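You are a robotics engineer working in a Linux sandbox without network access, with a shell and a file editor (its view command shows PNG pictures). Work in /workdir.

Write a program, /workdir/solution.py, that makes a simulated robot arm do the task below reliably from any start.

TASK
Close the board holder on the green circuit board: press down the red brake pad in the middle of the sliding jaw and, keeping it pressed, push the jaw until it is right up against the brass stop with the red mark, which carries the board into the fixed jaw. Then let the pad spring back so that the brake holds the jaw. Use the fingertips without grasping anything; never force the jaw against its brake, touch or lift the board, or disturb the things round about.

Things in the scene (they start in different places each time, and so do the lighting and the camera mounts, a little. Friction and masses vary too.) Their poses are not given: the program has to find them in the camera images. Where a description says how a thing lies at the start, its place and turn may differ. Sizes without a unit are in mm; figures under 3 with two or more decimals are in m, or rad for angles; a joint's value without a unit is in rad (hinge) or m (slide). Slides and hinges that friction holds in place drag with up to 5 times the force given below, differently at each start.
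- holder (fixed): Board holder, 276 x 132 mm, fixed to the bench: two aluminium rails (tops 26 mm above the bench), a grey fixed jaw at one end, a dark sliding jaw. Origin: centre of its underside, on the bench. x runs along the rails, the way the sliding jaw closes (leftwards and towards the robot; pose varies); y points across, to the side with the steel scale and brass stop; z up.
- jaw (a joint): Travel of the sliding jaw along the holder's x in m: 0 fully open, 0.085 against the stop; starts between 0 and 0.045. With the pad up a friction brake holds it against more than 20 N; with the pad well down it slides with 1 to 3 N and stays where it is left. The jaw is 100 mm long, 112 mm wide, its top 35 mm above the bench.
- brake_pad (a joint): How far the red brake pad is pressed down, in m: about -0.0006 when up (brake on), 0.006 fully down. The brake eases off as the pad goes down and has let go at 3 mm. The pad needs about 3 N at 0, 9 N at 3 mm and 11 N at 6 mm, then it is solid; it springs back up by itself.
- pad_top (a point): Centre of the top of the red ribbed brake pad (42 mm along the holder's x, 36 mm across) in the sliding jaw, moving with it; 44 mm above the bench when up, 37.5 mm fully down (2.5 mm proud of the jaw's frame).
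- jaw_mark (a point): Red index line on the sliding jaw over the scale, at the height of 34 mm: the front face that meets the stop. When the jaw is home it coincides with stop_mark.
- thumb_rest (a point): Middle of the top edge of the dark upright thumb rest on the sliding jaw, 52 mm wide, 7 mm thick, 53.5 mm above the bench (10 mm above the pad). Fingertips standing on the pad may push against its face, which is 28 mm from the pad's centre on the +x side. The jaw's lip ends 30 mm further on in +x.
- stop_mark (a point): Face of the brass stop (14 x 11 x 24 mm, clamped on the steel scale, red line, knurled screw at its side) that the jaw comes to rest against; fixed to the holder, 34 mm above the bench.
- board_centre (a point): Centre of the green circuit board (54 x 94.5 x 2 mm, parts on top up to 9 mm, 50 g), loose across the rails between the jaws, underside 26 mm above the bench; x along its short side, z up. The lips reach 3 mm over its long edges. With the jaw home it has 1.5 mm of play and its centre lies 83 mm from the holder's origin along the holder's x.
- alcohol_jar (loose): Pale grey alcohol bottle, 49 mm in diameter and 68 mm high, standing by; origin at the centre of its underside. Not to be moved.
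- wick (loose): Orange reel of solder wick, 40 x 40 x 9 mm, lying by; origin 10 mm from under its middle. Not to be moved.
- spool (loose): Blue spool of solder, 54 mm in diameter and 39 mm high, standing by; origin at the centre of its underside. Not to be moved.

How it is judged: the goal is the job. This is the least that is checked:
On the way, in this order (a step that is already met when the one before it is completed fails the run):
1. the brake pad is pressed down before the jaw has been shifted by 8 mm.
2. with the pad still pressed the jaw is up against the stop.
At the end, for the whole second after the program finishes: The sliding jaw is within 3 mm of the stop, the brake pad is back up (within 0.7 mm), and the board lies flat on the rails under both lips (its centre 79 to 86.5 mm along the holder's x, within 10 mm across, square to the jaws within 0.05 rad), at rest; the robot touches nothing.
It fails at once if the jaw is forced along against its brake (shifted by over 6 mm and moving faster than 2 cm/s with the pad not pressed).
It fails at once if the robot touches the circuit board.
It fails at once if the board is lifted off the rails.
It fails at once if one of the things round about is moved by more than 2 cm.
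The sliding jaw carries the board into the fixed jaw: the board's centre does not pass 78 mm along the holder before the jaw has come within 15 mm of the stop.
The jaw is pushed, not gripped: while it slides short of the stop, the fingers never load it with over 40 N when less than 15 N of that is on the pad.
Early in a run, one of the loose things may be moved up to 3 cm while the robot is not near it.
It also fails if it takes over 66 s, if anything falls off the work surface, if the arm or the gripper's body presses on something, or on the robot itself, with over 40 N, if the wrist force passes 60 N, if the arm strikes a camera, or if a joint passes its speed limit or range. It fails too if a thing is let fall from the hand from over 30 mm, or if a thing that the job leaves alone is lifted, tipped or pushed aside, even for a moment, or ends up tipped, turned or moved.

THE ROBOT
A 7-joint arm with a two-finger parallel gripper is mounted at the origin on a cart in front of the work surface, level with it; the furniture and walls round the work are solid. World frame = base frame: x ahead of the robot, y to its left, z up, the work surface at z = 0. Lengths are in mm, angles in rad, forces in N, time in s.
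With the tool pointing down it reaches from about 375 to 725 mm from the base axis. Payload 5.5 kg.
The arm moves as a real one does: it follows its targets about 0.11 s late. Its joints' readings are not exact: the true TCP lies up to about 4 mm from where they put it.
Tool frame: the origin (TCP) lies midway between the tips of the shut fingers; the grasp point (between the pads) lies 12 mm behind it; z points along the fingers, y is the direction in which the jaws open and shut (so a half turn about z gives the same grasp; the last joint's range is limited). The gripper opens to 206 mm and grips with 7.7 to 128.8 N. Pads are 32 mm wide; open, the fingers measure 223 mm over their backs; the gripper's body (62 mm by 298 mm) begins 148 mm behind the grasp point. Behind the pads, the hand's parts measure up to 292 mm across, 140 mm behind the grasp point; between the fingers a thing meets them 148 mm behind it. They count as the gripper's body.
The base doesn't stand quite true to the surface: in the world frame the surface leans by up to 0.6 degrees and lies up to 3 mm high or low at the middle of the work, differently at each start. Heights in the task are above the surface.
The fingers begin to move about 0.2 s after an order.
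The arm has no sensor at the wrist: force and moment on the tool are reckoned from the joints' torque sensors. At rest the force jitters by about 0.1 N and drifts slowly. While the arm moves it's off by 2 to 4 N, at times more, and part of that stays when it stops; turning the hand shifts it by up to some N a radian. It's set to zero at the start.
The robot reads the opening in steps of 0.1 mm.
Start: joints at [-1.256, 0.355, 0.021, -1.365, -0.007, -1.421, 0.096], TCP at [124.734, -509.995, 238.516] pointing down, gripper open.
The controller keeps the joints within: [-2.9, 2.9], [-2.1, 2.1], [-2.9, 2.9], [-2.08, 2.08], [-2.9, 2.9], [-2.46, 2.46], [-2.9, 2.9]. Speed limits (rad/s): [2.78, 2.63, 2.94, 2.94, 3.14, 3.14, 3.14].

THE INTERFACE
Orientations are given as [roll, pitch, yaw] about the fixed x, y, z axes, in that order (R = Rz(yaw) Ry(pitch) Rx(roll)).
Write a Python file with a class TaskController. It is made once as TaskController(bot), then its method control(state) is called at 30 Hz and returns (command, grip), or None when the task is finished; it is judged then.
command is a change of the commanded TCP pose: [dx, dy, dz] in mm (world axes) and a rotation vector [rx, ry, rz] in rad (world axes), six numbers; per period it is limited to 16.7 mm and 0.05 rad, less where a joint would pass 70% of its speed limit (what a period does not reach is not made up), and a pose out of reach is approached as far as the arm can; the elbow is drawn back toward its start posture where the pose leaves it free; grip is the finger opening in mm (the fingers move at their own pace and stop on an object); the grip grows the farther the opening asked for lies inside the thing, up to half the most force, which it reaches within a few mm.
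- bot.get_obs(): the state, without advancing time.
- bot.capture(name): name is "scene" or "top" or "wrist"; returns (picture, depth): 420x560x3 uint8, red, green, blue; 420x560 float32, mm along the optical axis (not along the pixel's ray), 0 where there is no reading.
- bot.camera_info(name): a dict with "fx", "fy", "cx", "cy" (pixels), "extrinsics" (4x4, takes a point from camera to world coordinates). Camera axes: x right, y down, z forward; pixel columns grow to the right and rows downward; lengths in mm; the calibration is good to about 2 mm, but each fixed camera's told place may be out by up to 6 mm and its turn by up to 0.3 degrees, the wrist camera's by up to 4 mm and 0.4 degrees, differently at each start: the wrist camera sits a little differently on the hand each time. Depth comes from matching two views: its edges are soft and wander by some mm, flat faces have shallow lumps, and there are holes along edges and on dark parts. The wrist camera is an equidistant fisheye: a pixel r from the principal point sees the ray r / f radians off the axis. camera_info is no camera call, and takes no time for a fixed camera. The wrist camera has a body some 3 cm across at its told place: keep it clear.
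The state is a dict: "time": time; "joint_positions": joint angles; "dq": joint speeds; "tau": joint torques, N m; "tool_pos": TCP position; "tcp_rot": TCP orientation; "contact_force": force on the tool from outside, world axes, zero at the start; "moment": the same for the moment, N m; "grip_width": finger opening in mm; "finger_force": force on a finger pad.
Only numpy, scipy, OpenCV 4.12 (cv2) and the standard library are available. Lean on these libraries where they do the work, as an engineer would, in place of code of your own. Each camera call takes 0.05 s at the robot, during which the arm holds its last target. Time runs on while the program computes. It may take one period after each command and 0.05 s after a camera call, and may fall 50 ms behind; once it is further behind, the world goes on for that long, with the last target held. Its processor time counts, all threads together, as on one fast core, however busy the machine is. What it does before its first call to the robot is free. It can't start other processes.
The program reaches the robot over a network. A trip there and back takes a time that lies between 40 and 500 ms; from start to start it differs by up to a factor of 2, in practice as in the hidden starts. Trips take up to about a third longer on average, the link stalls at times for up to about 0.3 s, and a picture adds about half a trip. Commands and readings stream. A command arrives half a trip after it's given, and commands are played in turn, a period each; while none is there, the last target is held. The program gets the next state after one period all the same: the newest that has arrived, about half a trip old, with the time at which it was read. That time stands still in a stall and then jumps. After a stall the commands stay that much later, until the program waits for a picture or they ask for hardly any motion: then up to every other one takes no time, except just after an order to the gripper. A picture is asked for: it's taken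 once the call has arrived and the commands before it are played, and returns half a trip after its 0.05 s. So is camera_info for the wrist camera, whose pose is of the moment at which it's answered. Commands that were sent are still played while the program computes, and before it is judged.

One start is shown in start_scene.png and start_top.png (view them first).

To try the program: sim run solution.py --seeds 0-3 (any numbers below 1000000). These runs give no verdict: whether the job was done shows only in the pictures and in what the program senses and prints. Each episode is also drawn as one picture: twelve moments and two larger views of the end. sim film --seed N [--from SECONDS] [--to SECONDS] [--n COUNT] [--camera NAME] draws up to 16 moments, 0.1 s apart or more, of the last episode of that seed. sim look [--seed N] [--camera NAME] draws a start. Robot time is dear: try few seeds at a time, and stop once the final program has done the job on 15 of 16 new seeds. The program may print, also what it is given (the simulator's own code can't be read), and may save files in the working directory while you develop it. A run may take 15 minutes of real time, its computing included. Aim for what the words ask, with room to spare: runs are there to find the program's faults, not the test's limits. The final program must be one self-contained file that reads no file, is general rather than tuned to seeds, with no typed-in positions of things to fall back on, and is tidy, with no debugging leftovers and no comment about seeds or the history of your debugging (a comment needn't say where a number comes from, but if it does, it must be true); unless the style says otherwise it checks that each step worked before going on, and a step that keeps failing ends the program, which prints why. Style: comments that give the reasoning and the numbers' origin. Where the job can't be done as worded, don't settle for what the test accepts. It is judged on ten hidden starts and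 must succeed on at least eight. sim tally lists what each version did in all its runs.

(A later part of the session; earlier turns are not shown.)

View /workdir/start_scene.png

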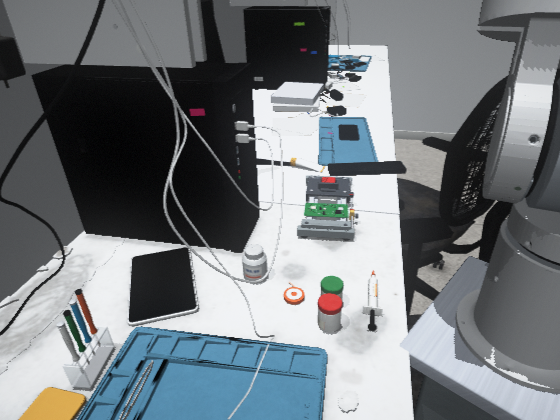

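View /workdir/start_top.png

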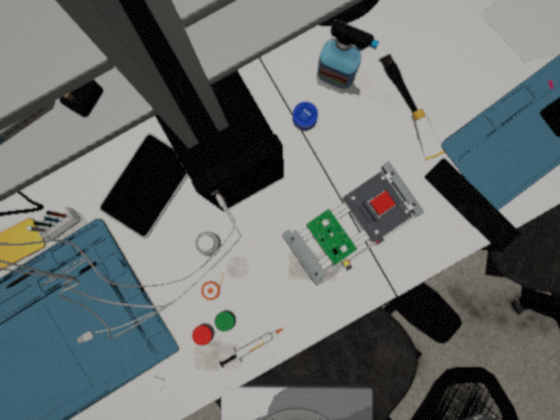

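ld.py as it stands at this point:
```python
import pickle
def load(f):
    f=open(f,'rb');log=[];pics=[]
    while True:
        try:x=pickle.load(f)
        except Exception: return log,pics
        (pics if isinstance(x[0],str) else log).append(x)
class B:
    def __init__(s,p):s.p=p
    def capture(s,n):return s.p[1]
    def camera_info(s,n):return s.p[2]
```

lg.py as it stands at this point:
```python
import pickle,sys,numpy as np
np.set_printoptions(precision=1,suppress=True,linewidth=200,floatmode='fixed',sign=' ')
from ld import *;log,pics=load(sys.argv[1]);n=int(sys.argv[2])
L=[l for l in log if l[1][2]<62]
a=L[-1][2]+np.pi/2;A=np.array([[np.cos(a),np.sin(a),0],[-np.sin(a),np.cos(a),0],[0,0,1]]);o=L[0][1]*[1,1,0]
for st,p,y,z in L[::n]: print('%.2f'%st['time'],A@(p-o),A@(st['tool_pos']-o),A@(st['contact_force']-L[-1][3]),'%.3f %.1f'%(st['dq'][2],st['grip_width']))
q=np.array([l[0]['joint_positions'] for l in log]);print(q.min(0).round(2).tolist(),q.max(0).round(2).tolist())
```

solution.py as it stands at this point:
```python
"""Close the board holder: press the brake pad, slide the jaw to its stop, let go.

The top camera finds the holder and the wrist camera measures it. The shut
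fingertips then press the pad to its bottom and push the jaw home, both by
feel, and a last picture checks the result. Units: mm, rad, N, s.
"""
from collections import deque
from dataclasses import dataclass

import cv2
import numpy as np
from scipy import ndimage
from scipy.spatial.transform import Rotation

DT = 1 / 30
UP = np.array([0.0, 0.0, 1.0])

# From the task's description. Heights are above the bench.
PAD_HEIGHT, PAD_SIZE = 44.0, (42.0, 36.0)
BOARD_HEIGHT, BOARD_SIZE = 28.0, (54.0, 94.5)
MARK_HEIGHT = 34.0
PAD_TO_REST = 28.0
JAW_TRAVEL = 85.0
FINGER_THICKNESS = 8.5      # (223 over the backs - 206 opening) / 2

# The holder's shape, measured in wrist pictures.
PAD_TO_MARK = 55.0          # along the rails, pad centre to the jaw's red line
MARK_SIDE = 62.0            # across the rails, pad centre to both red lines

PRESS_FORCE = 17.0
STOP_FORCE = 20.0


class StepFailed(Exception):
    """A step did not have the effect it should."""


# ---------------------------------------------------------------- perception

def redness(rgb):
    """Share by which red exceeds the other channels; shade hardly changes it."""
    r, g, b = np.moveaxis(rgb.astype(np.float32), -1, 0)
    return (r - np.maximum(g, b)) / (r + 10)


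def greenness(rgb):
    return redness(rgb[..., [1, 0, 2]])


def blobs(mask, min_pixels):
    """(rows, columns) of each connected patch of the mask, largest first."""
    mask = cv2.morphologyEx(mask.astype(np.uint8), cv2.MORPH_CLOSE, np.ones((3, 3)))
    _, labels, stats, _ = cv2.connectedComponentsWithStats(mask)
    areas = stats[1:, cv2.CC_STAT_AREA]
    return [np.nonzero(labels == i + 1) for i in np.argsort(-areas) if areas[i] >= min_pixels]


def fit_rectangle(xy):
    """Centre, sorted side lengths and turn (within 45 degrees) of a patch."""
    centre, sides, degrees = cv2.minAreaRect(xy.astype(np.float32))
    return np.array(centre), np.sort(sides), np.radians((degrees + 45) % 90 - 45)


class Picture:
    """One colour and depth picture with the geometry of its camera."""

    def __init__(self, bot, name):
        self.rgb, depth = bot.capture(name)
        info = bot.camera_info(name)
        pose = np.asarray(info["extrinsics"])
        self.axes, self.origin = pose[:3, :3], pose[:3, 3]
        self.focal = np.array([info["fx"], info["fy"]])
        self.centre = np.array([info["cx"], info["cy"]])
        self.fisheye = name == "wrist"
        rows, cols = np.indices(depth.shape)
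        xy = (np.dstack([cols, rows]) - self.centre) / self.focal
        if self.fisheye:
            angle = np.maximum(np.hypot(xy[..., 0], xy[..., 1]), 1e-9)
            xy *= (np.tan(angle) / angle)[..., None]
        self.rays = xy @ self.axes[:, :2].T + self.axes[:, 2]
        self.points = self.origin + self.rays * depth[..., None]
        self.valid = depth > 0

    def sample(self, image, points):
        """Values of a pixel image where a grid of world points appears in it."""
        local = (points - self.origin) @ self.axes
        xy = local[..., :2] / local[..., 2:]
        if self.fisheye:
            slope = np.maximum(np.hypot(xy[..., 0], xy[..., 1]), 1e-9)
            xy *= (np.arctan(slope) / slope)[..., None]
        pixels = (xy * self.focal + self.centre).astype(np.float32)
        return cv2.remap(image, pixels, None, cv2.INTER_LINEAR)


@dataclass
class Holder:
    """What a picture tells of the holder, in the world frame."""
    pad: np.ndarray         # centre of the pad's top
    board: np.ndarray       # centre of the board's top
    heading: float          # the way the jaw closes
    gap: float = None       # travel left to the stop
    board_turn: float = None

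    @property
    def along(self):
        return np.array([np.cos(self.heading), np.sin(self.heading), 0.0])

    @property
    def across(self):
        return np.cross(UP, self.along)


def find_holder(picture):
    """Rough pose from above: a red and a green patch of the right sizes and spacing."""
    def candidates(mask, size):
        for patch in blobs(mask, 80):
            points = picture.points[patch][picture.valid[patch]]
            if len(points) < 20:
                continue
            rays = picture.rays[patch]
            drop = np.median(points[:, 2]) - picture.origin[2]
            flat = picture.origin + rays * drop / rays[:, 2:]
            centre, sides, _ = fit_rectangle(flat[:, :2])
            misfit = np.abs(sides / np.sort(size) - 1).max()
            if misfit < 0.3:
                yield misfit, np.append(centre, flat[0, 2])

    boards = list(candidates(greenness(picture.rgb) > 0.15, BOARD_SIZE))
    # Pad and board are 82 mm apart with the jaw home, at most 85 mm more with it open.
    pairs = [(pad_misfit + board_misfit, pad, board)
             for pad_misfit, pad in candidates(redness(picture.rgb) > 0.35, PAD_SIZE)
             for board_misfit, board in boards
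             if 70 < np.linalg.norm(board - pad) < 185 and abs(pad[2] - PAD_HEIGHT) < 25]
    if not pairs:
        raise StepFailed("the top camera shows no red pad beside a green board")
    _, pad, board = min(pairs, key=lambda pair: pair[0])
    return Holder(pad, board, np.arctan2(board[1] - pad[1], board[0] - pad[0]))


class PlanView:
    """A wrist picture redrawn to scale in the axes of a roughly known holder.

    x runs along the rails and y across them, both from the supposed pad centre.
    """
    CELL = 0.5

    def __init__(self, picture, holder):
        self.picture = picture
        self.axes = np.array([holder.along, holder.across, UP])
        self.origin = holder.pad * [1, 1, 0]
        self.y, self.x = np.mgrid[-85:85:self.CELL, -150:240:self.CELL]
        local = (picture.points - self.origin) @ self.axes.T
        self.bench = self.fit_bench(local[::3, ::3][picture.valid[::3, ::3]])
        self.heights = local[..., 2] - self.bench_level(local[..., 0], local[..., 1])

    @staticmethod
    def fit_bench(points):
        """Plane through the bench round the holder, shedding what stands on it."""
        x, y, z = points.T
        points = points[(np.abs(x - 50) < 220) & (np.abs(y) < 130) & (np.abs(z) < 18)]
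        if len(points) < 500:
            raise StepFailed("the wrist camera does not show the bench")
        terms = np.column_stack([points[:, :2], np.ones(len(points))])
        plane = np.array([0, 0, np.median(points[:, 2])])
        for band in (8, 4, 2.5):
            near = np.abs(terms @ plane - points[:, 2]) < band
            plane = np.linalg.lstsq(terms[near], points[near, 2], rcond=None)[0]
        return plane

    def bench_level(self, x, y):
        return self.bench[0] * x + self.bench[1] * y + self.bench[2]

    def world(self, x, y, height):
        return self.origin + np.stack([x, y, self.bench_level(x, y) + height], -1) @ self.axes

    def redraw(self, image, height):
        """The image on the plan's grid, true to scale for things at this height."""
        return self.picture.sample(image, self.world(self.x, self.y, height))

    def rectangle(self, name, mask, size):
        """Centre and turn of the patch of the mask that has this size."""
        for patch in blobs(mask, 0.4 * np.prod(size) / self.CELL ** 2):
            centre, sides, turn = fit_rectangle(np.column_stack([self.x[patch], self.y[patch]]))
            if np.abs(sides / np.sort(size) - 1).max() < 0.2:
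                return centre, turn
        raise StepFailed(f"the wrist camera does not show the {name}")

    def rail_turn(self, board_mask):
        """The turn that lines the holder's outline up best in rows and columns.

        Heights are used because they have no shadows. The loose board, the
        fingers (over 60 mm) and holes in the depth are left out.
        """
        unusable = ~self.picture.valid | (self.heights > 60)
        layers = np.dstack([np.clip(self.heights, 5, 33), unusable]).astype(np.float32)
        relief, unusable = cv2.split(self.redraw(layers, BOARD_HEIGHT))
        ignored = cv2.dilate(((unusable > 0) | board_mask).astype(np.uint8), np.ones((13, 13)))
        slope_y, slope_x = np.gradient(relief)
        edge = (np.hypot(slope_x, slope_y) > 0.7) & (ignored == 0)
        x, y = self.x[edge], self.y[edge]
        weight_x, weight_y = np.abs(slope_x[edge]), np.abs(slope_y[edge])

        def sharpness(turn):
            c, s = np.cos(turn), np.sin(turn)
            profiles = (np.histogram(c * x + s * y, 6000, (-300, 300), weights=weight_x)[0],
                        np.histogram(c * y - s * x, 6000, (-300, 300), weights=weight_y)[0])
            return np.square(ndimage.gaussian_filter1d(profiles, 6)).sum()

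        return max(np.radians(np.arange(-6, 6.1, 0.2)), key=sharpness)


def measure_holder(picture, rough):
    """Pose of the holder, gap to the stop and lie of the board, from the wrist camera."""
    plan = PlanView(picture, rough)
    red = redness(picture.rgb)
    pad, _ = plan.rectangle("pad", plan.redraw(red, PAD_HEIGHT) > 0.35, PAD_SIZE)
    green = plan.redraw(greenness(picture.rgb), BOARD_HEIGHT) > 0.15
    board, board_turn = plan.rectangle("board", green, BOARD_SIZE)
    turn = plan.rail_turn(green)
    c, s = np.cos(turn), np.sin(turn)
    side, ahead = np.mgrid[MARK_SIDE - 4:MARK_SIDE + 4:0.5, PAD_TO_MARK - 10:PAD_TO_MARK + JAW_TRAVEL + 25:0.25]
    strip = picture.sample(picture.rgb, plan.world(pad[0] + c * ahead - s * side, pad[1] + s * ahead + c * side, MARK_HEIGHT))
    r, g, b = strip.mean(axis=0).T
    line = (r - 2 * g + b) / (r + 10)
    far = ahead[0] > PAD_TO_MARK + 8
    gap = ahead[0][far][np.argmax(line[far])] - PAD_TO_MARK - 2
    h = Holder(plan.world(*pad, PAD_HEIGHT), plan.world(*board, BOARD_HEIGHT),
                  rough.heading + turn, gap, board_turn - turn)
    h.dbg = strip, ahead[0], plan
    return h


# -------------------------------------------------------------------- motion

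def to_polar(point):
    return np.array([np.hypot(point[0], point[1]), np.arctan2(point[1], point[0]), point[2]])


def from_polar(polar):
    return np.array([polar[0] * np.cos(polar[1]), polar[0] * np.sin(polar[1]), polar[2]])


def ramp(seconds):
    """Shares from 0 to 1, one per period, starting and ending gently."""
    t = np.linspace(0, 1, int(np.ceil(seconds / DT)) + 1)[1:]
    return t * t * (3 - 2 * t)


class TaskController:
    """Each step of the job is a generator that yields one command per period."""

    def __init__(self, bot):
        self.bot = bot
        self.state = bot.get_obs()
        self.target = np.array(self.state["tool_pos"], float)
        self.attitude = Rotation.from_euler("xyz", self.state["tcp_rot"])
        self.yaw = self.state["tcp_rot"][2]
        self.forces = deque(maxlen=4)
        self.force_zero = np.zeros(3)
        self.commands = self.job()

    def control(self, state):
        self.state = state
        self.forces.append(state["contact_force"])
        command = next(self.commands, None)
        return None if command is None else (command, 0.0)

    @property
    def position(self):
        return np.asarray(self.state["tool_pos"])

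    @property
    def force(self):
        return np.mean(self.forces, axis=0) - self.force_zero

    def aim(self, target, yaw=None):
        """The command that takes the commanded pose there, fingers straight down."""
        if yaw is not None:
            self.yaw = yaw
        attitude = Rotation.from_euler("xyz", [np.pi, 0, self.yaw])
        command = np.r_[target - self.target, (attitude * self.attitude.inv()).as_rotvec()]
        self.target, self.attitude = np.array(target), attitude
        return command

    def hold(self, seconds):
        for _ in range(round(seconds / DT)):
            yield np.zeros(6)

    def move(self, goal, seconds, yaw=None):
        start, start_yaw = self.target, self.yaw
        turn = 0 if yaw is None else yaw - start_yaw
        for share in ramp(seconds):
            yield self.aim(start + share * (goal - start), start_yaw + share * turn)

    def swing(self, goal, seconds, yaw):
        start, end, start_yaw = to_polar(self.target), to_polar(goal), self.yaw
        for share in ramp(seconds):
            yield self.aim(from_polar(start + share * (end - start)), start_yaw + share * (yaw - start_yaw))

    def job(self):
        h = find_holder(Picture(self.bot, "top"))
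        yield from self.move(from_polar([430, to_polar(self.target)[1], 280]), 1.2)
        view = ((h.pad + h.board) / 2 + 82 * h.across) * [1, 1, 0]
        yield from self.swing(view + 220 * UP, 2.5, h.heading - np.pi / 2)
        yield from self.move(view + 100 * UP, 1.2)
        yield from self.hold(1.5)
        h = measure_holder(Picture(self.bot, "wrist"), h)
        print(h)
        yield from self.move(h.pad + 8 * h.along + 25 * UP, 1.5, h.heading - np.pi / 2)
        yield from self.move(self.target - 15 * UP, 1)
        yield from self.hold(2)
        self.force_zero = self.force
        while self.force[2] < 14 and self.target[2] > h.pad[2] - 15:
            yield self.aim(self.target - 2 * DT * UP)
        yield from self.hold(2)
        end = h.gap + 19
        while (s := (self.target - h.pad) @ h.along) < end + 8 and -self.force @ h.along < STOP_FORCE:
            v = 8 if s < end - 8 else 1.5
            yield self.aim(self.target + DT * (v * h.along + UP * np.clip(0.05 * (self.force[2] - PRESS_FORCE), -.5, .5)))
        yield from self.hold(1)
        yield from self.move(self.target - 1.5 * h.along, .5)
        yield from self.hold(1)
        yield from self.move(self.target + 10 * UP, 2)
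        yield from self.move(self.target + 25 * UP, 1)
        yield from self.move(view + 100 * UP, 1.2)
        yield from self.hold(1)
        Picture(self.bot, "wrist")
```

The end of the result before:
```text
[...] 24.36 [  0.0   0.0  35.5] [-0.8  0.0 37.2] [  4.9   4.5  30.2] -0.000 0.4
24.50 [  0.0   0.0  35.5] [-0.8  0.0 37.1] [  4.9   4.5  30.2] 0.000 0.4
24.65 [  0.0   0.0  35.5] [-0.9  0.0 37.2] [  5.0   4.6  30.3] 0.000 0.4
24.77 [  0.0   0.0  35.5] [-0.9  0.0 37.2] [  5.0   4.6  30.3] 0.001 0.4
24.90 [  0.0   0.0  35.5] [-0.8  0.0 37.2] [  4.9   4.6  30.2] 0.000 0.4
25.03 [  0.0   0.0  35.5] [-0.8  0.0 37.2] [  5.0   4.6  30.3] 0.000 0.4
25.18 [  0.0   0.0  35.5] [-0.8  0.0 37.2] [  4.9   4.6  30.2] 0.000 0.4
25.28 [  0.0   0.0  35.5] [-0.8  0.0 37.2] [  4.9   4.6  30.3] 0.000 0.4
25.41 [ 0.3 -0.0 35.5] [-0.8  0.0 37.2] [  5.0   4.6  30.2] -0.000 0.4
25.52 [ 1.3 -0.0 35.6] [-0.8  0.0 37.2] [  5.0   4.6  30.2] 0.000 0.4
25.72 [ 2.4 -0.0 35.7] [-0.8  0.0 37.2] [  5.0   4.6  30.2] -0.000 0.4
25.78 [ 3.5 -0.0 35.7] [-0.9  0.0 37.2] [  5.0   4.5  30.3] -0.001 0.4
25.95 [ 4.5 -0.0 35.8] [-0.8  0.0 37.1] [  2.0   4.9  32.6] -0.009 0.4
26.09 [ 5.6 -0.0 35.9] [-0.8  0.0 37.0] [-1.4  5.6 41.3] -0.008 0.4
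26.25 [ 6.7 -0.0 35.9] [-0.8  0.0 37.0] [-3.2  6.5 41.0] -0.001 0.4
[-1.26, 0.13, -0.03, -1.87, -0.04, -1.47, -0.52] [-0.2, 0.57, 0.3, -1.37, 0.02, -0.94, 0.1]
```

```bash
cd /workdir; cat > t.py <<'E'
from ld import *;from solution import *;import time
np.set_printoptions(precision=2,suppress=True,linewidth=200)
for f in ['449922','460808']:
    d=pickle.load(open(f'd/q_{f}.pkl','rb'))
    P=lambda k,n:Picture(B((n,d[k][:2],d[k][2])),n)
    t=time.time();T=P('top','top');h=find_holder(T);w=P('w1','wrist');h=measure_holder(w,h);print(h,time.time()-t)
    strip,a,plan=h.dbg;print('tilt',np.degrees(plan.bench[:2]),plan.bench[2],np.degrees(PlanView(T,h).bench[:2]),np.degrees(PlanView(P('w2','wrist'),h).bench[:2]),np.degrees(PlanView(P('s1','scene'),h).bench[:2]))
    m=strip.mean(0);r,g,b=m.T;l=(r-2*g+b)/(r+10)
    for i in range(0,len(a),2):
        if l[max(i-8,0):i+8].max()>.15: print(a[i],m[i],l[i].round(2))
    for k in ['w1','w2']:
        w=P(k,'wrist');st=d[k+'_st'];R=Rotation.from_euler('xyz',st['tcp_rot']).as_matrix()
        print('cam',(w.origin-st['tool_pos'])@R)
        L=(w.points-st['tool_pos'])@R
        for z in range(5,-70,-10):
            q=L[w.valid&(abs(L[...,2]-z)<5)&(abs(L[...,1])<40)&(abs(L[...,0])<40)]
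            if len(q):print(z,len(q),np.median(q,0),np.percentile(q[:,1],[2,98]))
        Z,Y=np.mgrid[10:-70:-.25,-30:30:.25]
        im=w.sample(w.rgb,st['tool_pos']+np.dstack([Z*0+16,Y,Z])@R.T);cv2.imwrite(f'd/f_{f}{k}.png',im[...,::-1])
import glob
cv2.imwrite('d/a.png',np.hstack([cv2.imread(f) for f in sorted(glob.glob('d/f_*'))]))
E
python3 t.py
```

View /workdir/d/a.png

```text
Holder(pad=array([ 519.18, -171.9 ,   47.7 ]), board=array([479.92, -47.1 ,  33.41]), heading=np.float64(1.8527866118124927), gap=np.float64(59.0), board_turn=np.float64(0.013446140554144599)) 0.18956637382507324
tilt [0.75 0.03] 3.6544556637130157 [-0.03  0.04] [0.77 0.06] [0.25 0.1 ]
49.0 [25.19 25.62 26.06] 0.0
49.5 [25.25 25.88 26.44] -0.0
50.0 [25.31 26.06 26.5 ] -0.01
50.5 [30.06 24.69 25.  ] 0.14
51.0 [36.5  22.81 23.12] 0.3
51.5 [45.38 19.56 19.25] 0.46
52.0 [55.19 15.88 15.12] 0.59
52.5 [58.56 14.19 13.25] 0.63
53.0 [59.31 13.25 12.19] 0.65
53.5 [56.25 20.56 19.69] 0.53
54.0 [51.19 31.75 31.06] 0.31
54.5 [52.94 43.38 42.56] 0.14
55.0 [58.62 55.94 54.5 ] 0.02
55.5 [63.19 62.88 61.19] -0.02
56.0 [67.38 66.94 65.12] -0.02
113.0 [56.19 48.06 37.12] -0.04
113.5 [56.19 45.75 30.5 ] -0.07
114.0 [56.5  42.69 24.12] -0.07
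114.5 [60.38 32.38 18.19] 0.2
115.0 [64.06 22.19 12.5 ] 0.43
115.5 [64.5  16.75 10.94] 0.56
116.0 [64.62 11.81  9.5 ] 0.68
116.5 [64.94 20.44 12.31] 0.49
117.0 [65.12 29.69 15.12] 0.28
117.5 [65.56 40.25 19.19] 0.06
118.0 [66.   50.88 23.56] -0.16
118.5 [66.25 52.44 24.5 ] -0.19
119.0 [66.31 52.62 24.88] -0.18
cam [  81.34   -6.07 -256.99]
5 12 [10.72  4.02  2.91] [-6.15 13.39]
-5 32 [11.94  3.04 -5.24] [-7.47 21.93]
-15 63 [ 13.65   1.88 -15.41] [-7.45 30.92]
-25 69 [ 14.51   2.84 -24.74] [-6.63 14.83]
-35 98 [ 15.18   2.52 -35.4 ] [-6.65 13.8 ]
-45 141 [ 15.03   1.62 -45.39] [-7.94 16.92]
-55 175 [ 14.35   2.52 -55.07] [-8.82 15.24]
-65 161 [ 14.3    2.83 -65.06] [-7.79 15.44]
cam [  81.34   -6.07 -256.99]
5 39 [ 9.97 -1.71  4.52] [-17.35  14.21]
-5 63 [12.39  0.49 -5.13] [-12.3   15.49]
-15 68 [ 13.98   1.09 -15.1 ] [-18.76  12.13]
-25 87 [ 14.45   1.6  -24.78] [-11.41  13.76]
-35 105 [ 15.04   1.38 -35.99] [-10.83  10.85]
-45 145 [ 14.76   1.59 -45.25] [-10.14  12.47]
-55 158 [ 14.52   2.05 -55.43] [-9.7  16.36]
-65 177 [ 14.5    0.99 -65.12] [-9.65 12.68]
Holder(pad=array([ 518.51, -183.74,   42.79]), board=array([439.36, -90.56,  27.84]), heading=np.float64(2.2737157740887404), gap=np.float64(60.0), board_turn=np.float64(-0.0014217551795497893)) 0.1444392204284668
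tilt [0.5  0.44] -1.2216570841629186 [ 0.19 -0.03] [0.56 0.47] [0.53 0.04]
50.0 [48.5  47.69 45.56] -0.02
50.5 [48.56 48.   45.94] -0.03
51.0 [48.69 47.94 46.12] -0.02
51.5 [53.12 47.   44.75] 0.06
52.0 [65.94 44.31 41.56] 0.25
52.5 [78.12 41.5  37.88] 0.37
53.0 [88.88 37.69 33.69] 0.48
53.5 [95.81 35.06 30.62] 0.53
54.0 [90.75 36.06 32.12] 0.5
54.5 [86.38 39.69 35.94] 0.45
55.0 [82.81 54.06 49.56] 0.26
55.5 [80.56 67.75 62.44] 0.08
56.0 [87.25 78.75 72.88] 0.03
56.5 [93.31 88.75 82.25] -0.02
57.0 [96.19 91.31 84.56] -0.02
114.0 [81.75 73.   60.88] -0.04
114.5 [75.19 63.25 48.75] -0.03
115.0 [69.56 53.88 37.  ] -0.01
115.5 [79.88 48.69 32.69] 0.17
116.0 [91.06 43.69 28.88] 0.32
116.5 [96.38 36.69 26.12] 0.46
117.0 [101.25  30.19  24.  ] 0.58
117.5 [101.25  33.    25.12] 0.54
118.0 [100.25  37.81  26.81] 0.47
118.5 [96.81 49.12 29.94] 0.27
119.0 [93.06 61.81 33.19] 0.03
119.5 [91.81 66.31 34.75] -0.06
120.0 [91.81 66.88 35.19] -0.07
120.5 [91.5  66.88 35.12] -0.07
cam [  81.33   -6.06 -256.99]
5 20 [ 9.91 -2.93  4.33] [-13.9   10.56]
-5 39 [12.02 -4.23 -6.38] [-15.79   8.18]
-15 72 [ 13.25  -3.57 -15.16] [-12.54   8.98]
-25 89 [ 13.72  -4.39 -24.97] [-14.24   9.65]
-35 103 [ 14.08  -3.08 -35.27] [-15.84  10.05]
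-45 140 [ 14.51  -1.45 -45.64] [-12.76   9.75]
-55 152 [ 14.48  -1.96 -54.84] [-12.35   9.27]
-65 165 [ 14.77  -2.81 -65.48] [-13.81   9.29]
cam [  81.33   -6.06 -257.  ]
5 44 [10.01 -3.36  4.13] [-21.19  20.39]
-5 60 [12.4  -3.84 -5.26] [-22.49  13.36]
-15 74 [ 13.39  -2.4  -15.29] [-10.88   7.18]
-25 82 [ 13.76  -2.94 -25.48] [-13.99   9.23]
-35 97 [ 14.22  -1.66 -35.18] [-13.77   8.97]
-45 132 [ 14.56  -2.46 -45.59] [-14.     8.18]
-55 175 [ 14.54  -2.56 -54.92] [-14.65   8.89]
-65 169 [ 14.52  -1.94 -65.1 ] [-13.34   9.42]
```

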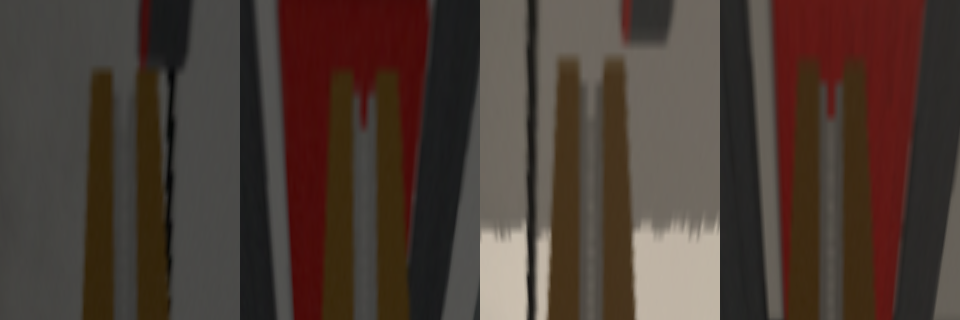

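```bash
cd /workdir; cat > ed.py <<'E'
s=open('solution.py').read()
a=s.index('FINGER_THICKNESS');b=s.index('class StepFailed')
s=s[:a]+'''FINGER_WIDTH = 32.0
TIME_LIMIT = 66.0

# Shapes measured in wrist pictures.
PAD_TO_MARK = 53.0          # along the rails, pad centre to the middle of the jaw's red line
MARK_SIDE = 62.0            # across the rails, pad centre to both red lines
MARK_WIDTH = 2.7
FINGER_BACK = 9.2           # TCP to a shut finger's back, level with the thumb rest's top

# The fingertips land on the pad just short of the thumb rest.
AGAINST_REST = PAD_TO_REST - FINGER_BACK
LANDING = AGAINST_REST - 4.5

# The arm is stiff (some 30 N/mm), so sliding on a bottomed pad would turn small
# tracking errors into large forces. The pad is carried this far above its
# bottom, which is still 1.9 mm deeper than the brake needs.
RIDE_HEIGHT = 1.1

PUSH_SPEED = 12.0           # well under the 20 mm/s that would count as forcing
ATTEMPT_TIME = 24.0         # to press, push a short way, let go and look


'''+s[b:]
a=s.index('def measure_holder');b=s.index('# -------------------------------------------------------------------- motion')
s=s[:a].rstrip()+'''

    def gap(self, pad, turn):
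        """Travel left, from the outer edges of the red lines on jaw and stop."""
        side, ahead = np.mgrid[MARK_SIDE - 3:MARK_SIDE + 3:0.5,
                               PAD_TO_MARK - 8:PAD_TO_MARK + JAW_TRAVEL + 12:0.2]
        c, s = np.cos(turn), np.sin(turn)
        strip = self.world(pad[0] + c * ahead - s * side, pad[1] + s * ahead + c * side,
                           MARK_HEIGHT)
        r, g, b = self.picture.sample(self.picture.rgb, strip).mean(axis=0).T
        score = (r - 2 * g + b) / (r + 10)      # about zero or less on grey and on brass
        red = ahead[0][score > max(0.15, 0.45 * score.max())]
        if (len(red) == 0 or abs(red[0] + MARK_WIDTH / 2 - PAD_TO_MARK) > 4
                or np.ptp(red) < 1.3 * MARK_WIDTH):
            raise StepFailed("the wrist camera does not show both red marks")
        return np.ptp(red) - 2 * MARK_WIDTH


def finger_offset(picture, state):
    """How far the shut fingers appear beside the TCP: the wrist camera's error along the rails."""
    axes = Rotation.from_euler("xyz", state["tcp_rot"]).as_matrix()
    z, y = np.mgrid[-50:-25:1.0, -22:22:0.2]
    flank = np.dstack([np.full_like(y, FINGER_WIDTH / 2), y, z]) @ axes.T + state["tool_pos"]
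    r, g, b = np.median(picture.sample(picture.rgb, flank), axis=0).T
    ochre = y[0][(np.minimum(r, g) - b) / (g + 5) > 0.25]
    if len(ochre) == 0 or not 15 < np.ptp(ochre) < 27:
        raise StepFailed("the wrist camera does not show the shut fingers")
    return axes[:, 1] * (ochre[0] + ochre[-1]) / 2


def measure_holder(picture, state, rough):
    """Pose of the holder, gap to the stop and lie of the board, from the wrist camera."""
    plan = PlanView(picture, rough)
    red = plan.redraw(redness(picture.rgb), PAD_HEIGHT) > 0.3
    green = plan.redraw(greenness(picture.rgb), BOARD_HEIGHT) > 0.15
    pad, _ = plan.rectangle("pad", red, PAD_SIZE)
    board, board_turn = plan.rectangle("board", green, BOARD_SIZE)
    turn = plan.rail_turn(green)
    error = finger_offset(picture, state)
    return Holder(plan.world(*pad, PAD_HEIGHT) - error, plan.world(*board, BOARD_HEIGHT) - error,
                  rough.heading + turn, plan.gap(pad, turn), board_turn - turn)


'''+s[b:]
a=s.index('    def job(self)')
s=s[:a]+'''    def settle(self):
        """Wait until the readings, which come late, show the arm still at its target."""
        recent = deque(maxlen=8)
        for _ in range(round(4 / DT)):
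            stamp = self.state["time"]
            yield np.zeros(6)
            if self.state["time"] > stamp:
                recent.append(self.position)
            if (len(recent) == recent.maxlen and np.ptp(recent, axis=0).max() < 0.5
                    and np.linalg.norm(self.position - self.target) < 3):
                return
        raise StepFailed("the arm does not come to rest at its target")

    def advance(self, velocity, distance, done):
        """Move steadily until done() holds (True) or the distance is used up (False)."""
        for _ in range(round(distance / (np.linalg.norm(velocity) * DT))):
            if done():
                return True
            yield self.aim(self.target + velocity * DT)
        return done()

    def job(self):
        try:
            holder = yield from self.observe("top", find_holder)
            yield from self.approach(holder)
            holder = yield from self.inspect(holder)
            for _ in range(2):
                yield from self.close_jaw(holder)
                holder = yield from self.inspect(holder)
                if holder.gap < 1.5 or self.state["time"] > TIME_LIMIT - ATTEMPT_TIME:
                    break
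            self.check_result(holder)
        except StepFailed as failure:
            print(f"Stopped: {failure}.")

    def observe(self, camera, interpret):
        """Interpret a picture, taking up to three."""
        for tries_left in (2, 1, 0):
            try:
                return interpret(Picture(self.bot, camera))
            except StepFailed:
                if not tries_left:
                    raise
            yield from self.hold(0.2)

    @staticmethod
    def viewpoint(holder):
        """The camera sits 81 mm beside the TCP: from here it looks straight down
        on the holder, and the fingers hide neither red mark."""
        return ((holder.pad + holder.board) / 2 + 85 * holder.across) * [1, 1, 0] + 100 * UP

    def approach(self, holder):
        """Draw the hand in, away from the chair back beside the start, and swing round."""
        yield from self.move(from_polar([430, to_polar(self.target)[1], 280]), 1.0)
        yield from self.swing(self.viewpoint(holder) + 100 * UP, 2.2, holder.hand_yaw)

    def inspect(self, holder):
        yield from self.move(self.viewpoint(holder), 1.2)
        yield from self.settle()
        if self.state["grip_width"] > 3:
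            raise StepFailed("the fingers are not shut")
        return (yield from self.observe(
            "wrist", lambda picture: measure_holder(picture, self.bot.get_obs(), holder)))

    def close_jaw(self, holder):
        """One attempt. Whatever happens on the pad, the fingers leave it straight up."""
        above = holder.pad + LANDING * holder.along + 11 * UP
        yield from self.move(above + 20 * UP, 1.2, holder.hand_yaw)
        yield from self.move(above, 0.8)
        yield from self.settle()
        self.force_zero = np.mean(self.forces, axis=0)
        try:
            level = yield from self.press_pad()
            yield from self.push_jaw(holder, level)
        except StepFailed as failure:
            print(f"Attempt broken off: {failure}.")
        yield from self.move(self.target + 8 * UP, 1.3)
        yield from self.move(self.target + 30 * UP, 0.7)

    def press_pad(self):
        """Feel for the pad's bottom, rise just off it and return that height."""
        # 5 N is reached 1 mm down; a second of delay at this speed adds 3 mm of the 5 left.
        if not (yield from self.advance(-3 * UP, 24, lambda: self.force[2] > 5)):
            raise StepFailed("the fingertips did not meet the pad")
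        met = self.position[2]
        # The spring gives 11 N at most, so 15 N can only be the bottom.
        def bottomed():
            return self.force[2] > 15
        yield from self.advance(-3 * UP, self.target[2] - (met - 4.2), bottomed)
        if not (yield from self.advance(-0.6 * UP, 4, bottomed)):
            raise StepFailed("the pad did not reach its bottom")
        bottom = self.position[2]
        if met - bottom < 3:
            raise StepFailed("what the fingertips met does not give way like the pad")
        level = bottom + RIDE_HEIGHT
        yield from self.move(np.append(self.target[:2], level), 0.3)
        yield from self.hold(0.8)
        if self.force[2] < 5:
            raise StepFailed("the pad did not stay pressed")
        return level

    def push_jaw(self, holder, level):
        """Slide with the pad held down until the stop is felt where it was seen."""
        home = holder.gap + AGAINST_REST
        speed, drags = 0.0, deque([0.0], maxlen=45)
        while True:
            left = home - (self.target - holder.pad) @ holder.along
            left_measured = home - (self.position - holder.pad) @ holder.along
            push, press = -self.force @ holder.along, self.force[2]
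            if left_measured > 7:
                drags.append(push)
                if push > 28:
                    raise StepFailed("the jaw is stuck short of the stop")
            elif push > max(np.median(drags) + 9, 16):
                break
            if left < -6:
                raise StepFailed("the stop was not felt")
            wanted = np.clip(2.5 * (left - 3.5), 1.2, PUSH_SPEED)
            speed = min(wanted, speed + 10 * DT)
            if press > 17:
                level += 0.4 * DT
            rise = 0.6 * (level - self.position[2])
            yield self.aim(self.target + DT * (speed * holder.along + rise * UP))
        yield from self.move(self.target - 0.7 * holder.along, 0.2)
        yield from self.hold(0.5)

    @staticmethod
    def check_result(holder):
        offset = holder.board - holder.pad
        print(holder.gap, offset @ holder.along, offset @ holder.across, holder.board_turn)
'''
s=s.replace('''        return np.cross(UP, self.along)
''','''        return np.cross(UP, self.along)

    @property
    def hand_yaw(self):
        """Lays the gripper's 298 mm body along the rails, clear of the computer behind them."""
        return self.heading - np.pi / 2
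''')
open('solution.py','w').write(s)
E
python3 ed.py; cat solution.py wrap.txt > dev.py; sim run dev.py --seeds 0; python3 lg.py d/r_449922.pkl 5
```

```text
seed 0: ran (39.38 s, 0.26 s of it while the program computed)
  peaks (forces smoothed over 0.04 s; joint_speed as a share of its limit): {'wrist_N': 41.79, 'joint_speed': 0.18}
  printed:
    d/r_449922.pkl
    0.19999999999999396 87.26707224486508 2.140818023442688 -0.006981317007977417
seed 0 drawn, picture: /workdir/pics/film_7_0.png
1 run
9.00 [  0.0   0.0  61.6] [-0.5 -0.5 78.4] [ 1.5  0.6 -0.4] -0.000 0.4
9.16 [  0.0   0.0  58.6] [-2.1  0.5 76.7] [ 1.9  0.2  0.0] -0.052 0.4
9.32 [  0.0   0.0  58.5] [-2.5  0.6 70.1] [ 1.1 -0.4  0.8] -0.036 0.4
9.45 [  0.0   0.0  58.5] [-0.7  0.9 64.4] [ 1.0 -0.0 -0.3] -0.028 0.4
9.67 [  0.0   0.0  58.5] [-0.3  0.4 59.1] [ 0.2  0.3 -0.2] -0.024 0.4
9.82 [  0.0   0.0  58.5] [-0.2  0.5 58.7] [ 0.0 -0.0  0.0] -0.020 0.4
9.97 [  0.0   0.0  58.1] [-0.0  0.9 58.8] [-0.3  0.0  0.3] -0.019 0.4
10.17 [  0.0   0.0  57.6] [  0.4   1.6  58.1] [ 0.2 -0.5  0.1] -0.017 0.4
10.32 [  0.0   0.0  57.1] [  0.4   1.6  58.0] [-0.1 -0.3  0.0] -0.013 0.4
10.45 [  0.0   0.0  56.6] [-0.1  0.5 58.5] [ 0.6 -0.2 -0.4] -0.017 0.4
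10.64 [  0.0   0.0  56.1] [-0.3  0.3 58.2] [ 0.5 -0.2 -0.3] -0.015 0.4
10.82 [  0.0   0.0  55.6] [-0.3  0.2 57.6] [ 0.6 -0.1  0.1] -0.014 0.4
10.99 [  0.0   0.0  55.1] [-0.4  0.1 57.2] [ 0.9 -0.2 -0.0] -0.013 0.4
11.17 [  0.0   0.0  54.6] [-0.4  0.1 56.7] [ 0.8  0.1 -0.2] -0.012 0.4
11.30 [  0.0   0.0  54.1] [-0.4  0.1 56.3] [ 0.8  0.3 -0.2] -0.013 0.4
11.48 [  0.0   0.0  53.6] [-0.4  0.0 55.7] [ 0.9  0.3 -0.4] -0.011 0.4
11.67 [  0.0   0.0  53.1] [-0.4  0.0 55.2] [ 0.9  0.2 -0.2] -0.011 0.4
11.83 [  0.0   0.0  52.6] [-0.4  0.0 54.7] [ 0.9 -0.1 -0.3] -0.010 0.4
11.99 [  0.0   0.0  52.1] [-0.4  0.0 54.2] [ 0.8 -0.4 -0.3] -0.010 0.4
12.16 [  0.0   0.0  51.6] [-0.4 -0.0 53.7] [ 0.8 -0.4 -0.3] -0.009 0.4
12.32 [  0.0   0.0  51.1] [-0.5 -0.1 53.3] [ 1.2 -0.2 -0.3] -0.008 0.4
12.47 [  0.0   0.0  50.6] [-0.5 -0.1 52.8] [ 1.1 -0.2 -0.1] -0.008 0.4
12.58 [  0.0   0.0  50.1] [-0.5 -0.2 52.5] [ 1.1 -0.5 -0.2] -0.007 0.4
12.81 [  0.0   0.0  49.6] [-0.6 -0.3 51.9] [ 1.4 -0.8 -0.2] -0.007 0.4
12.98 [  0.0   0.0  49.1] [-0.7 -0.4 51.5] [ 1.0 -0.6  0.0] -0.007 0.4
13.14 [  0.0   0.0  48.6] [-0.7 -0.6 51.0] [ 0.9 -0.7  0.1] -0.006 0.4
13.33 [  0.0   0.0  48.1] [-0.8 -0.7 50.6] [ 0.9 -0.2  0.0] -0.006 0.4
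13.50 [  0.0   0.0  47.6] [-0.9 -0.9 50.1] [ 1.2 -0.0  0.1] -0.005 0.4
13.63 [  0.0   0.0  47.1] [-1.0 -1.0 49.8] [ 0.9 -0.0  0.0] -0.005 0.4
13.83 [  0.0   0.0  46.6] [-0.6 -0.3 48.8] [ 0.8 -0.4 -0.1] -0.005 0.4
13.99 [  0.0   0.0  46.1] [-0.4 -0.0 48.2] [ 1.3 -0.3  0.3] -0.004 0.4
14.12 [  0.0   0.0  45.6] [-0.5 -0.1 47.9] [ 1.2 -0.4  0.3] -0.004 0.4
14.33 [  0.0   0.0  45.1] [-0.4  0.0 47.2] [ 1.3 -0.2  0.2] -0.004 0.4
14.44 [  0.0   0.0  44.6] [-0.4  0.0 46.8] [ 1.1 -0.3  0.2] -0.004 0.4
14.66 [  0.0   0.0  44.1] [-0.4  0.0 46.2] [ 1.1 -0.1  0.2] -0.003 0.4
14.78 [  0.0   0.0  43.6] [-0.4  0.0 45.8] [ 1.1 -0.2  0.0] -0.004 0.4
14.98 [  0.0   0.0  43.1] [-0.4  0.0 45.2] [ 1.1 -0.2  0.1] -0.004 0.4
15.16 [  0.0   0.0  42.6] [-0.4  0.0 44.7] [ 1.0  0.1  0.2] -0.003 0.4
15.28 [  0.0   0.0  42.1] [-0.4  0.1 44.3] [ 0.9 -0.0  0.3] -0.003 0.4
15.50 [  0.0   0.0  41.6] [-0.4  0.0 43.7] [ 1.0  0.4  1.4] -0.003 0.4
15.67 [  0.0   0.0  41.1] [-0.4  0.0 43.2] [ 1.2  0.2  2.3] -0.002 0.4
15.78 [  0.0   0.0  40.6] [-0.4  0.0 42.9] [ 1.5  0.2  3.3] -0.003 0.4
15.98 [  0.0   0.0  40.1] [-0.4  0.0 42.3] [ 2.4  0.5  5.1] -0.003 0.4
16.15 [  0.0   0.0  39.6] [-0.4  0.0 41.8] [ 2.6  0.8  6.4] -0.003 0.4
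16.33 [  0.0   0.0  39.1] [-0.4  0.0 41.3] [ 3.0  1.3  8.1] -0.002 0.4
16.48 [  0.0   0.0  38.6] [-0.4  0.0 40.9] [ 3.2  1.2  9.1] -0.003 0.4
16.66 [  0.0   0.0  38.1] [-0.4  0.0 40.5] [ 3.5  1.3  9.3] -0.002 0.4
16.81 [  0.0   0.0  37.8] [-0.4  0.0 40.0] [ 3.6  1.3  9.2] -0.003 0.4
16.99 [  0.0   0.0  37.7] [-0.4  0.0 39.5] [ 3.2  1.2  9.6] -0.003 0.4
17.15 [  0.0   0.0  37.6] [-0.4  0.0 39.0] [  3.4   1.4  10.0] -0.002 0.4
17.33 [  0.0   0.0  37.5] [-0.4  0.0 38.5] [  3.3   1.2  10.0] -0.002 0.4
17.49 [  0.0   0.0  37.4] [-0.4  0.0 38.4] [ 3.0  1.4  9.9] -0.002 0.4
17.58 [  0.0   0.0  37.3] [-0.4  0.0 38.4] [ 3.1  1.5  9.9] -0.002 0.4
17.81 [  0.0   0.0  37.2] [-0.4  0.0 38.2] [ 3.4  1.7  9.8] -0.002 0.4
17.99 [  0.0   0.0  37.1] [-0.4  0.0 38.1] [  3.4   1.6  10.0] -0.002 0.4
18.16 [  0.0   0.0  37.0] [-0.4  0.0 38.1] [  3.4   1.6  10.0] -0.001 0.4
18.28 [  0.0   0.0  36.9] [-0.4  0.0 38.0] [ 3.4  1.7  9.9] -0.001 0.4
18.43 [  0.0   0.0  36.8] [-0.4  0.0 37.9] [  3.4   1.9  10.1] -0.003 0.4
18.64 [  0.0   0.0  36.7] [-0.4  0.0 37.8] [  3.4   2.0  10.3] -0.000 0.4
18.78 [  0.0   0.0  36.6] [-0.4  0.0 37.7] [  3.6   2.1  10.2] -0.001 0.4
18.98 [  0.0   0.0  36.5] [-0.4  0.0 37.6] [  3.3   2.0  10.2] -0.001 0.4
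19.17 [  0.0   0.0  36.4] [-0.4  0.0 37.4] [  3.0   1.2  10.2] -0.001 0.4
19.27 [  0.0   0.0  36.3] [-0.4  0.1 37.4] [  3.1   1.3  10.3] -0.001 0.4
19.48 [  0.0   0.0  36.2] [-0.4  0.0 37.3] [  3.6   1.7  12.4] -0.001 0.4
19.62 [  0.0   0.0  36.1] [-0.4  0.0 37.3] [  3.9   1.7  14.3] -0.001 0.4
19.82 [  0.0   0.0  36.4] [-0.4  0.0 37.3] [  4.4   2.1  16.4] -0.001 0.4
20.00 [  0.0   0.0  38.1] [-0.4  0.0 37.3] [  4.7   2.3  17.7] -0.000 0.4
20.13 [  0.0   0.0  38.4] [-0.4  0.0 37.2] [  5.1   2.5  19.3] -0.001 0.4
20.31 [  0.0   0.0  38.4] [-0.4  0.0 37.2] [  5.2   2.3  20.4] -0.000 0.4
20.50 [  0.0   0.0  38.4] [-0.4  0.0 37.2] [  5.0   2.1  20.1] -0.000 0.4
20.66 [  0.0   0.0  38.4] [-0.4  0.0 37.2] [  5.0   2.0  19.9] -0.000 0.4
20.78 [  0.0   0.0  38.4] [-0.4  0.1 37.2] [  5.0   1.9  19.6] 0.000 0.4
20.98 [  0.1   0.0  38.5] [-0.4  0.0 37.2] [  4.9   1.8  19.4] -0.001 0.4
21.17 [  0.5   0.0  38.6] [-0.4  0.0 37.2] [  4.9   1.6  18.9] -0.000 0.4
21.32 [ 1.2 -0.0 38.7] [-0.4  0.1 37.2] [  4.9   1.4  18.6] -0.000 0.4
21.44 [ 2.1 -0.0 38.9] [-0.4  0.0 37.3] [  4.4   1.5  18.2] -0.001 0.4
21.66 [  3.3   0.0  39.0] [-0.4  0.0 37.3] [  1.1   1.4  14.7] -0.004 0.4
21.82 [  4.8   0.0  39.1] [-0.3  0.0 37.3] [-3.1  1.0 10.4] -0.005 0.4
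21.99 [ 6.6 -0.0 39.3] [  0.0   0.0  37.4] [-4.4  2.2 10.1] -0.004 0.4
22.15 [ 8.6 -0.0 39.4] [  1.0   0.0  37.2] [-4.4  2.1 22.0] -0.004 0.4
22.15 [10.6 -0.0 39.6] [  1.0   0.0  37.2] [-4.4  2.1 22.0] -0.004 0.4
22.50 [12.6 -0.0 39.7] [  4.0   0.1  37.3] [-4.4 -2.3 19.0] -0.000 0.4
22.67 [14.6 -0.0 39.9] [  4.8   0.1  37.3] [-5.0 -1.7 18.1] -0.004 0.4
22.77 [16.6 -0.0 40.0] [  5.7   0.1  37.3] [-5.2 -3.1 15.1] -0.005 0.4
23.00 [18.6 -0.0 40.2] [  8.9   0.1  37.4] [-5.3 -3.0 13.3] -0.004 0.4
23.17 [20.6 -0.0 40.3] [ 11.0   0.2  37.4] [-5.4 -3.4 10.9] -0.004 0.4
23.29 [22.6 -0.0 40.5] [ 12.6   0.2  37.4] [-4.9 -3.3  9.5] -0.004 0.4
23.50 [24.6 -0.0 40.6] [ 15.1   0.2  37.6] [-4.8 -3.4  9.3] -0.005 0.4
23.65 [26.6 -0.0 40.8] [ 16.9   0.2  37.7] [-5.7 -3.0  9.2] -0.005 0.4
23.81 [28.6 -0.0 40.9] [ 18.8   0.2  37.9] [-5.6 -3.1  9.1] -0.005 0.4
23.98 [30.6 -0.0 41.0] [ 20.9   0.2  38.0] [-5.4 -3.1  8.5] -0.005 0.4
24.06 [32.6 -0.0 41.0] [ 21.8   0.2  38.1] [-5.7 -3.3  8.0] -0.005 0.4
24.31 [34.6 -0.0 41.1] [ 24.8   0.2  38.3] [-6.2 -3.6  8.5] -0.005 0.4
24.48 [36.6 -0.0 41.2] [ 26.9   0.2  38.4] [-5.9 -3.3  8.7] -0.004 0.4
24.67 [38.6 -0.0 41.2] [ 28.5   0.2  38.5] [-5.4 -2.9  9.0] -0.005 0.4
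24.82 [40.6 -0.0 41.3] [ 30.4   0.2  38.6] [-5.0 -2.9  8.8] -0.005 0.4
24.98 [42.6 -0.0 41.3] [ 32.3   0.3  38.6] [-5.3 -2.8  8.9] -0.005 0.4
25.17 [44.6 -0.0 41.3] [ 34.5   0.3  38.7] [-5.2 -3.0  8.4] -0.005 0.4
25.29 [46.6 -0.0 41.3] [ 36.0   0.3  38.8] [-5.3 -2.8  8.6] -0.005 0.4
25.46 [48.6 -0.0 41.3] [ 38.0   0.3  38.8] [-5.2 -3.0  8.5] -0.005 0.4
25.61 [50.6 -0.0 41.3] [ 39.8   0.3  38.8] [-5.4 -3.1  8.9] -0.005 0.4
25.78 [52.6 -0.0 41.3] [ 41.9   0.3  38.9] [-5.2 -2.9  9.8] -0.006 0.4
25.99 [54.6 -0.0 41.3] [ 44.4   0.3  38.9] [-5.4 -2.8 10.1] -0.004 0.4
26.14 [56.6 -0.0 41.3] [ 46.2   0.3  38.9] [-5.7 -3.0  9.8] -0.005 0.4
26.32 [58.2 -0.0 41.3] [ 48.3   0.3  38.9] [-5.8 -2.5  9.4] -0.006 0.4
26.48 [59.3 -0.0 41.3] [ 50.3   0.3  38.9] [-6.0 -2.1  9.4] -0.005 0.4
26.67 [60.0 -0.0 41.3] [ 52.5   0.3  38.9] [-5.9 -2.0  9.0] -0.004 0.4
26.82 [60.4 -0.0 41.3] [ 54.4   0.3  39.0] [-6.5 -2.0  9.1] -0.004 0.4
26.92 [60.7 -0.0 41.3] [ 55.5   0.3  39.0] [-6.4 -1.9  8.9] -0.005 0.4
27.17 [60.9 -0.0 41.3] [ 57.5   0.4  39.0] [-5.9 -2.5  8.8] -0.004 0.4
27.33 [61.1 -0.0 41.3] [ 58.2   0.4  39.0] [-5.9 -2.7  8.4] -0.003 0.4
27.43 [61.3 -0.0 41.3] [ 58.5   0.4  39.0] [-5.9 -2.9  8.7] -0.003 0.4
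27.62 [61.5 -0.0 41.3] [ 59.1   0.4  38.9] [-5.7 -2.7  8.8] -0.005 0.4
27.82 [61.7 -0.0 41.3] [ 59.5   0.4  38.9] [-5.8 -2.5  8.6] -0.002 0.4
27.98 [61.9 -0.0 41.3] [ 59.7   0.4  38.9] [-5.7 -2.3  8.7] -0.003 0.4
28.13 [62.1 -0.0 41.3] [ 59.8   0.4  38.9] [-5.6 -2.4  8.8] -0.002 0.4
28.30 [62.3 -0.0 41.3] [ 60.0   0.4  38.9] [-6.2 -2.3  8.8] -0.002 0.4
28.42 [62.5 -0.0 41.3] [ 60.0   0.4  39.0] [-6.4 -2.3  8.8] -0.002 0.4
28.42 [62.7 -0.0 41.3] [ 60.0   0.4  39.0] [-6.4 -2.3  8.8] -0.002 0.4
28.77 [62.9 -0.0 41.3] [ 60.1   0.4  39.0] [-7.6 -2.5  8.6] -0.001 0.4
29.00 [63.1 -0.0 41.3] [ 60.1   0.4  39.0] [-9.2 -1.7  8.7] -0.002 0.4
29.17 [63.3 -0.0 41.3] [ 60.1   0.3  39.1] [-9.9 -1.7  8.6] -0.005 0.4
29.30 [63.5 -0.0 41.2] [ 60.1   0.4  39.0] [-10.6  -2.6   8.5] -0.001 0.4
29.42 [63.7 -0.0 41.2] [ 60.1   0.4  39.0] [-11.0  -2.3   8.5] -0.002 0.4
29.62 [63.9 -0.0 41.2] [ 60.2   0.4  39.0] [-10.9  -2.8   8.2] 0.000 0.4
29.82 [ 64.1   0.0  41.2] [ 60.6   0.5  38.9] [-9.9 -2.7  8.6] 0.000 0.4
29.99 [ 64.3   0.0  41.2] [ 60.9   0.6  39.0] [-10.5  -1.7   8.4] -0.000 0.4
30.15 [ 64.5   0.0  41.2] [ 61.2   0.6  39.1] [-9.9 -2.5  8.8] -0.005 0.4
30.25 [ 64.7   0.0  41.2] [ 61.3   0.6  39.1] [-10.2  -2.3   8.5] -0.002 0.4
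30.49 [ 64.9   0.0  41.2] [ 61.5   0.7  39.1] [-10.0  -2.7   8.6] -0.001 0.4
30.63 [ 65.1   0.0  41.2] [ 61.5   0.7  39.0] [-10.3  -1.9   8.6] -0.002 0.4
30.81 [ 65.3   0.0  41.2] [ 61.6   0.7  39.0] [-10.3  -2.1   8.9] -0.001 0.4
30.98 [ 65.5   0.0  41.2] [ 61.8   0.7  38.9] [-11.4  -2.3   9.0] -0.001 0.4
31.17 [ 65.7   0.0  41.2] [ 62.0   0.8  38.9] [-11.0  -2.6   9.0] -0.000 0.4
31.32 [ 65.9   0.0  41.2] [ 62.1   0.8  38.8] [-11.4  -2.2   9.2] -0.002 0.4
31.50 [ 66.1   0.0  41.2] [ 62.1   0.8  38.9] [-12.5  -1.9   7.9] -0.002 0.4
31.66 [ 66.3   0.0  41.1] [ 62.2   0.8  39.1] [-13.2  -1.3   6.7] -0.003 0.4
31.79 [ 66.5   0.0  41.1] [ 62.2   0.8  39.0] [-14.2  -1.7   7.3] -0.002 0.4
31.98 [ 66.7   0.0  41.1] [ 62.2   0.8  39.1] [-15.8  -1.8   6.0] -0.001 0.4
32.16 [ 66.8   0.0  41.1] [ 62.2   0.8  39.1] [-16.2  -2.0   5.8] -0.001 0.4
32.31 [ 66.1   0.0  41.1] [ 62.2   0.8  39.1] [-16.4  -2.0   5.8] -0.001 0.4
32.50 [ 66.1   0.0  41.1] [ 62.2   0.8  39.0] [-18.8  -1.3   8.1] -0.004 0.4
32.64 [ 66.1   0.0  41.1] [ 62.2   0.8  39.0] [-18.5  -1.6   7.8] -0.001 0.4
32.83 [ 66.1   0.0  41.1] [ 62.2   0.8  39.0] [-18.5  -1.6   7.7] 0.000 0.4
32.95 [ 66.1   0.0  41.5] [ 62.2   0.8  39.0] [-18.5  -1.6   7.7] -0.001 0.4
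33.17 [ 66.1   0.0  42.4] [ 62.2   0.8  39.0] [-18.5  -1.6   7.7] -0.000 0.4
33.33 [ 66.1   0.0  43.7] [ 62.2   0.8  39.0] [-18.5  -1.6   7.7] 0.000 0.4
33.48 [ 66.1   0.0  45.3] [ 62.2   0.8  39.0] [-18.5  -1.6   7.5] 0.000 0.4
33.65 [ 66.1   0.0  46.8] [ 62.2   0.7  39.4] [-15.0   4.4   3.8] -0.002 0.4
33.83 [ 66.1   0.0  48.0] [ 62.3   0.7  40.1] [-14.7   3.8   3.9] -0.000 0.4
33.96 [ 66.1   0.0  48.9] [ 62.3   0.7  41.0] [-16.7   0.5   2.3] -0.000 0.4
34.17 [ 66.1   0.0  49.3] [ 62.4   0.8  42.3] [-19.7  -4.7  -8.5] 0.000 0.4
34.31 [ 66.1   0.0  55.1] [ 62.5   0.9  43.1] [-21.8  -5.2 -16.3] 0.000 0.4
[-1.26, 0.13, -0.12, -1.88, -0.05, -1.47, -0.53] [-0.05, 0.56, 0.31, -1.37, 0.05, -0.9, 0.1]
```

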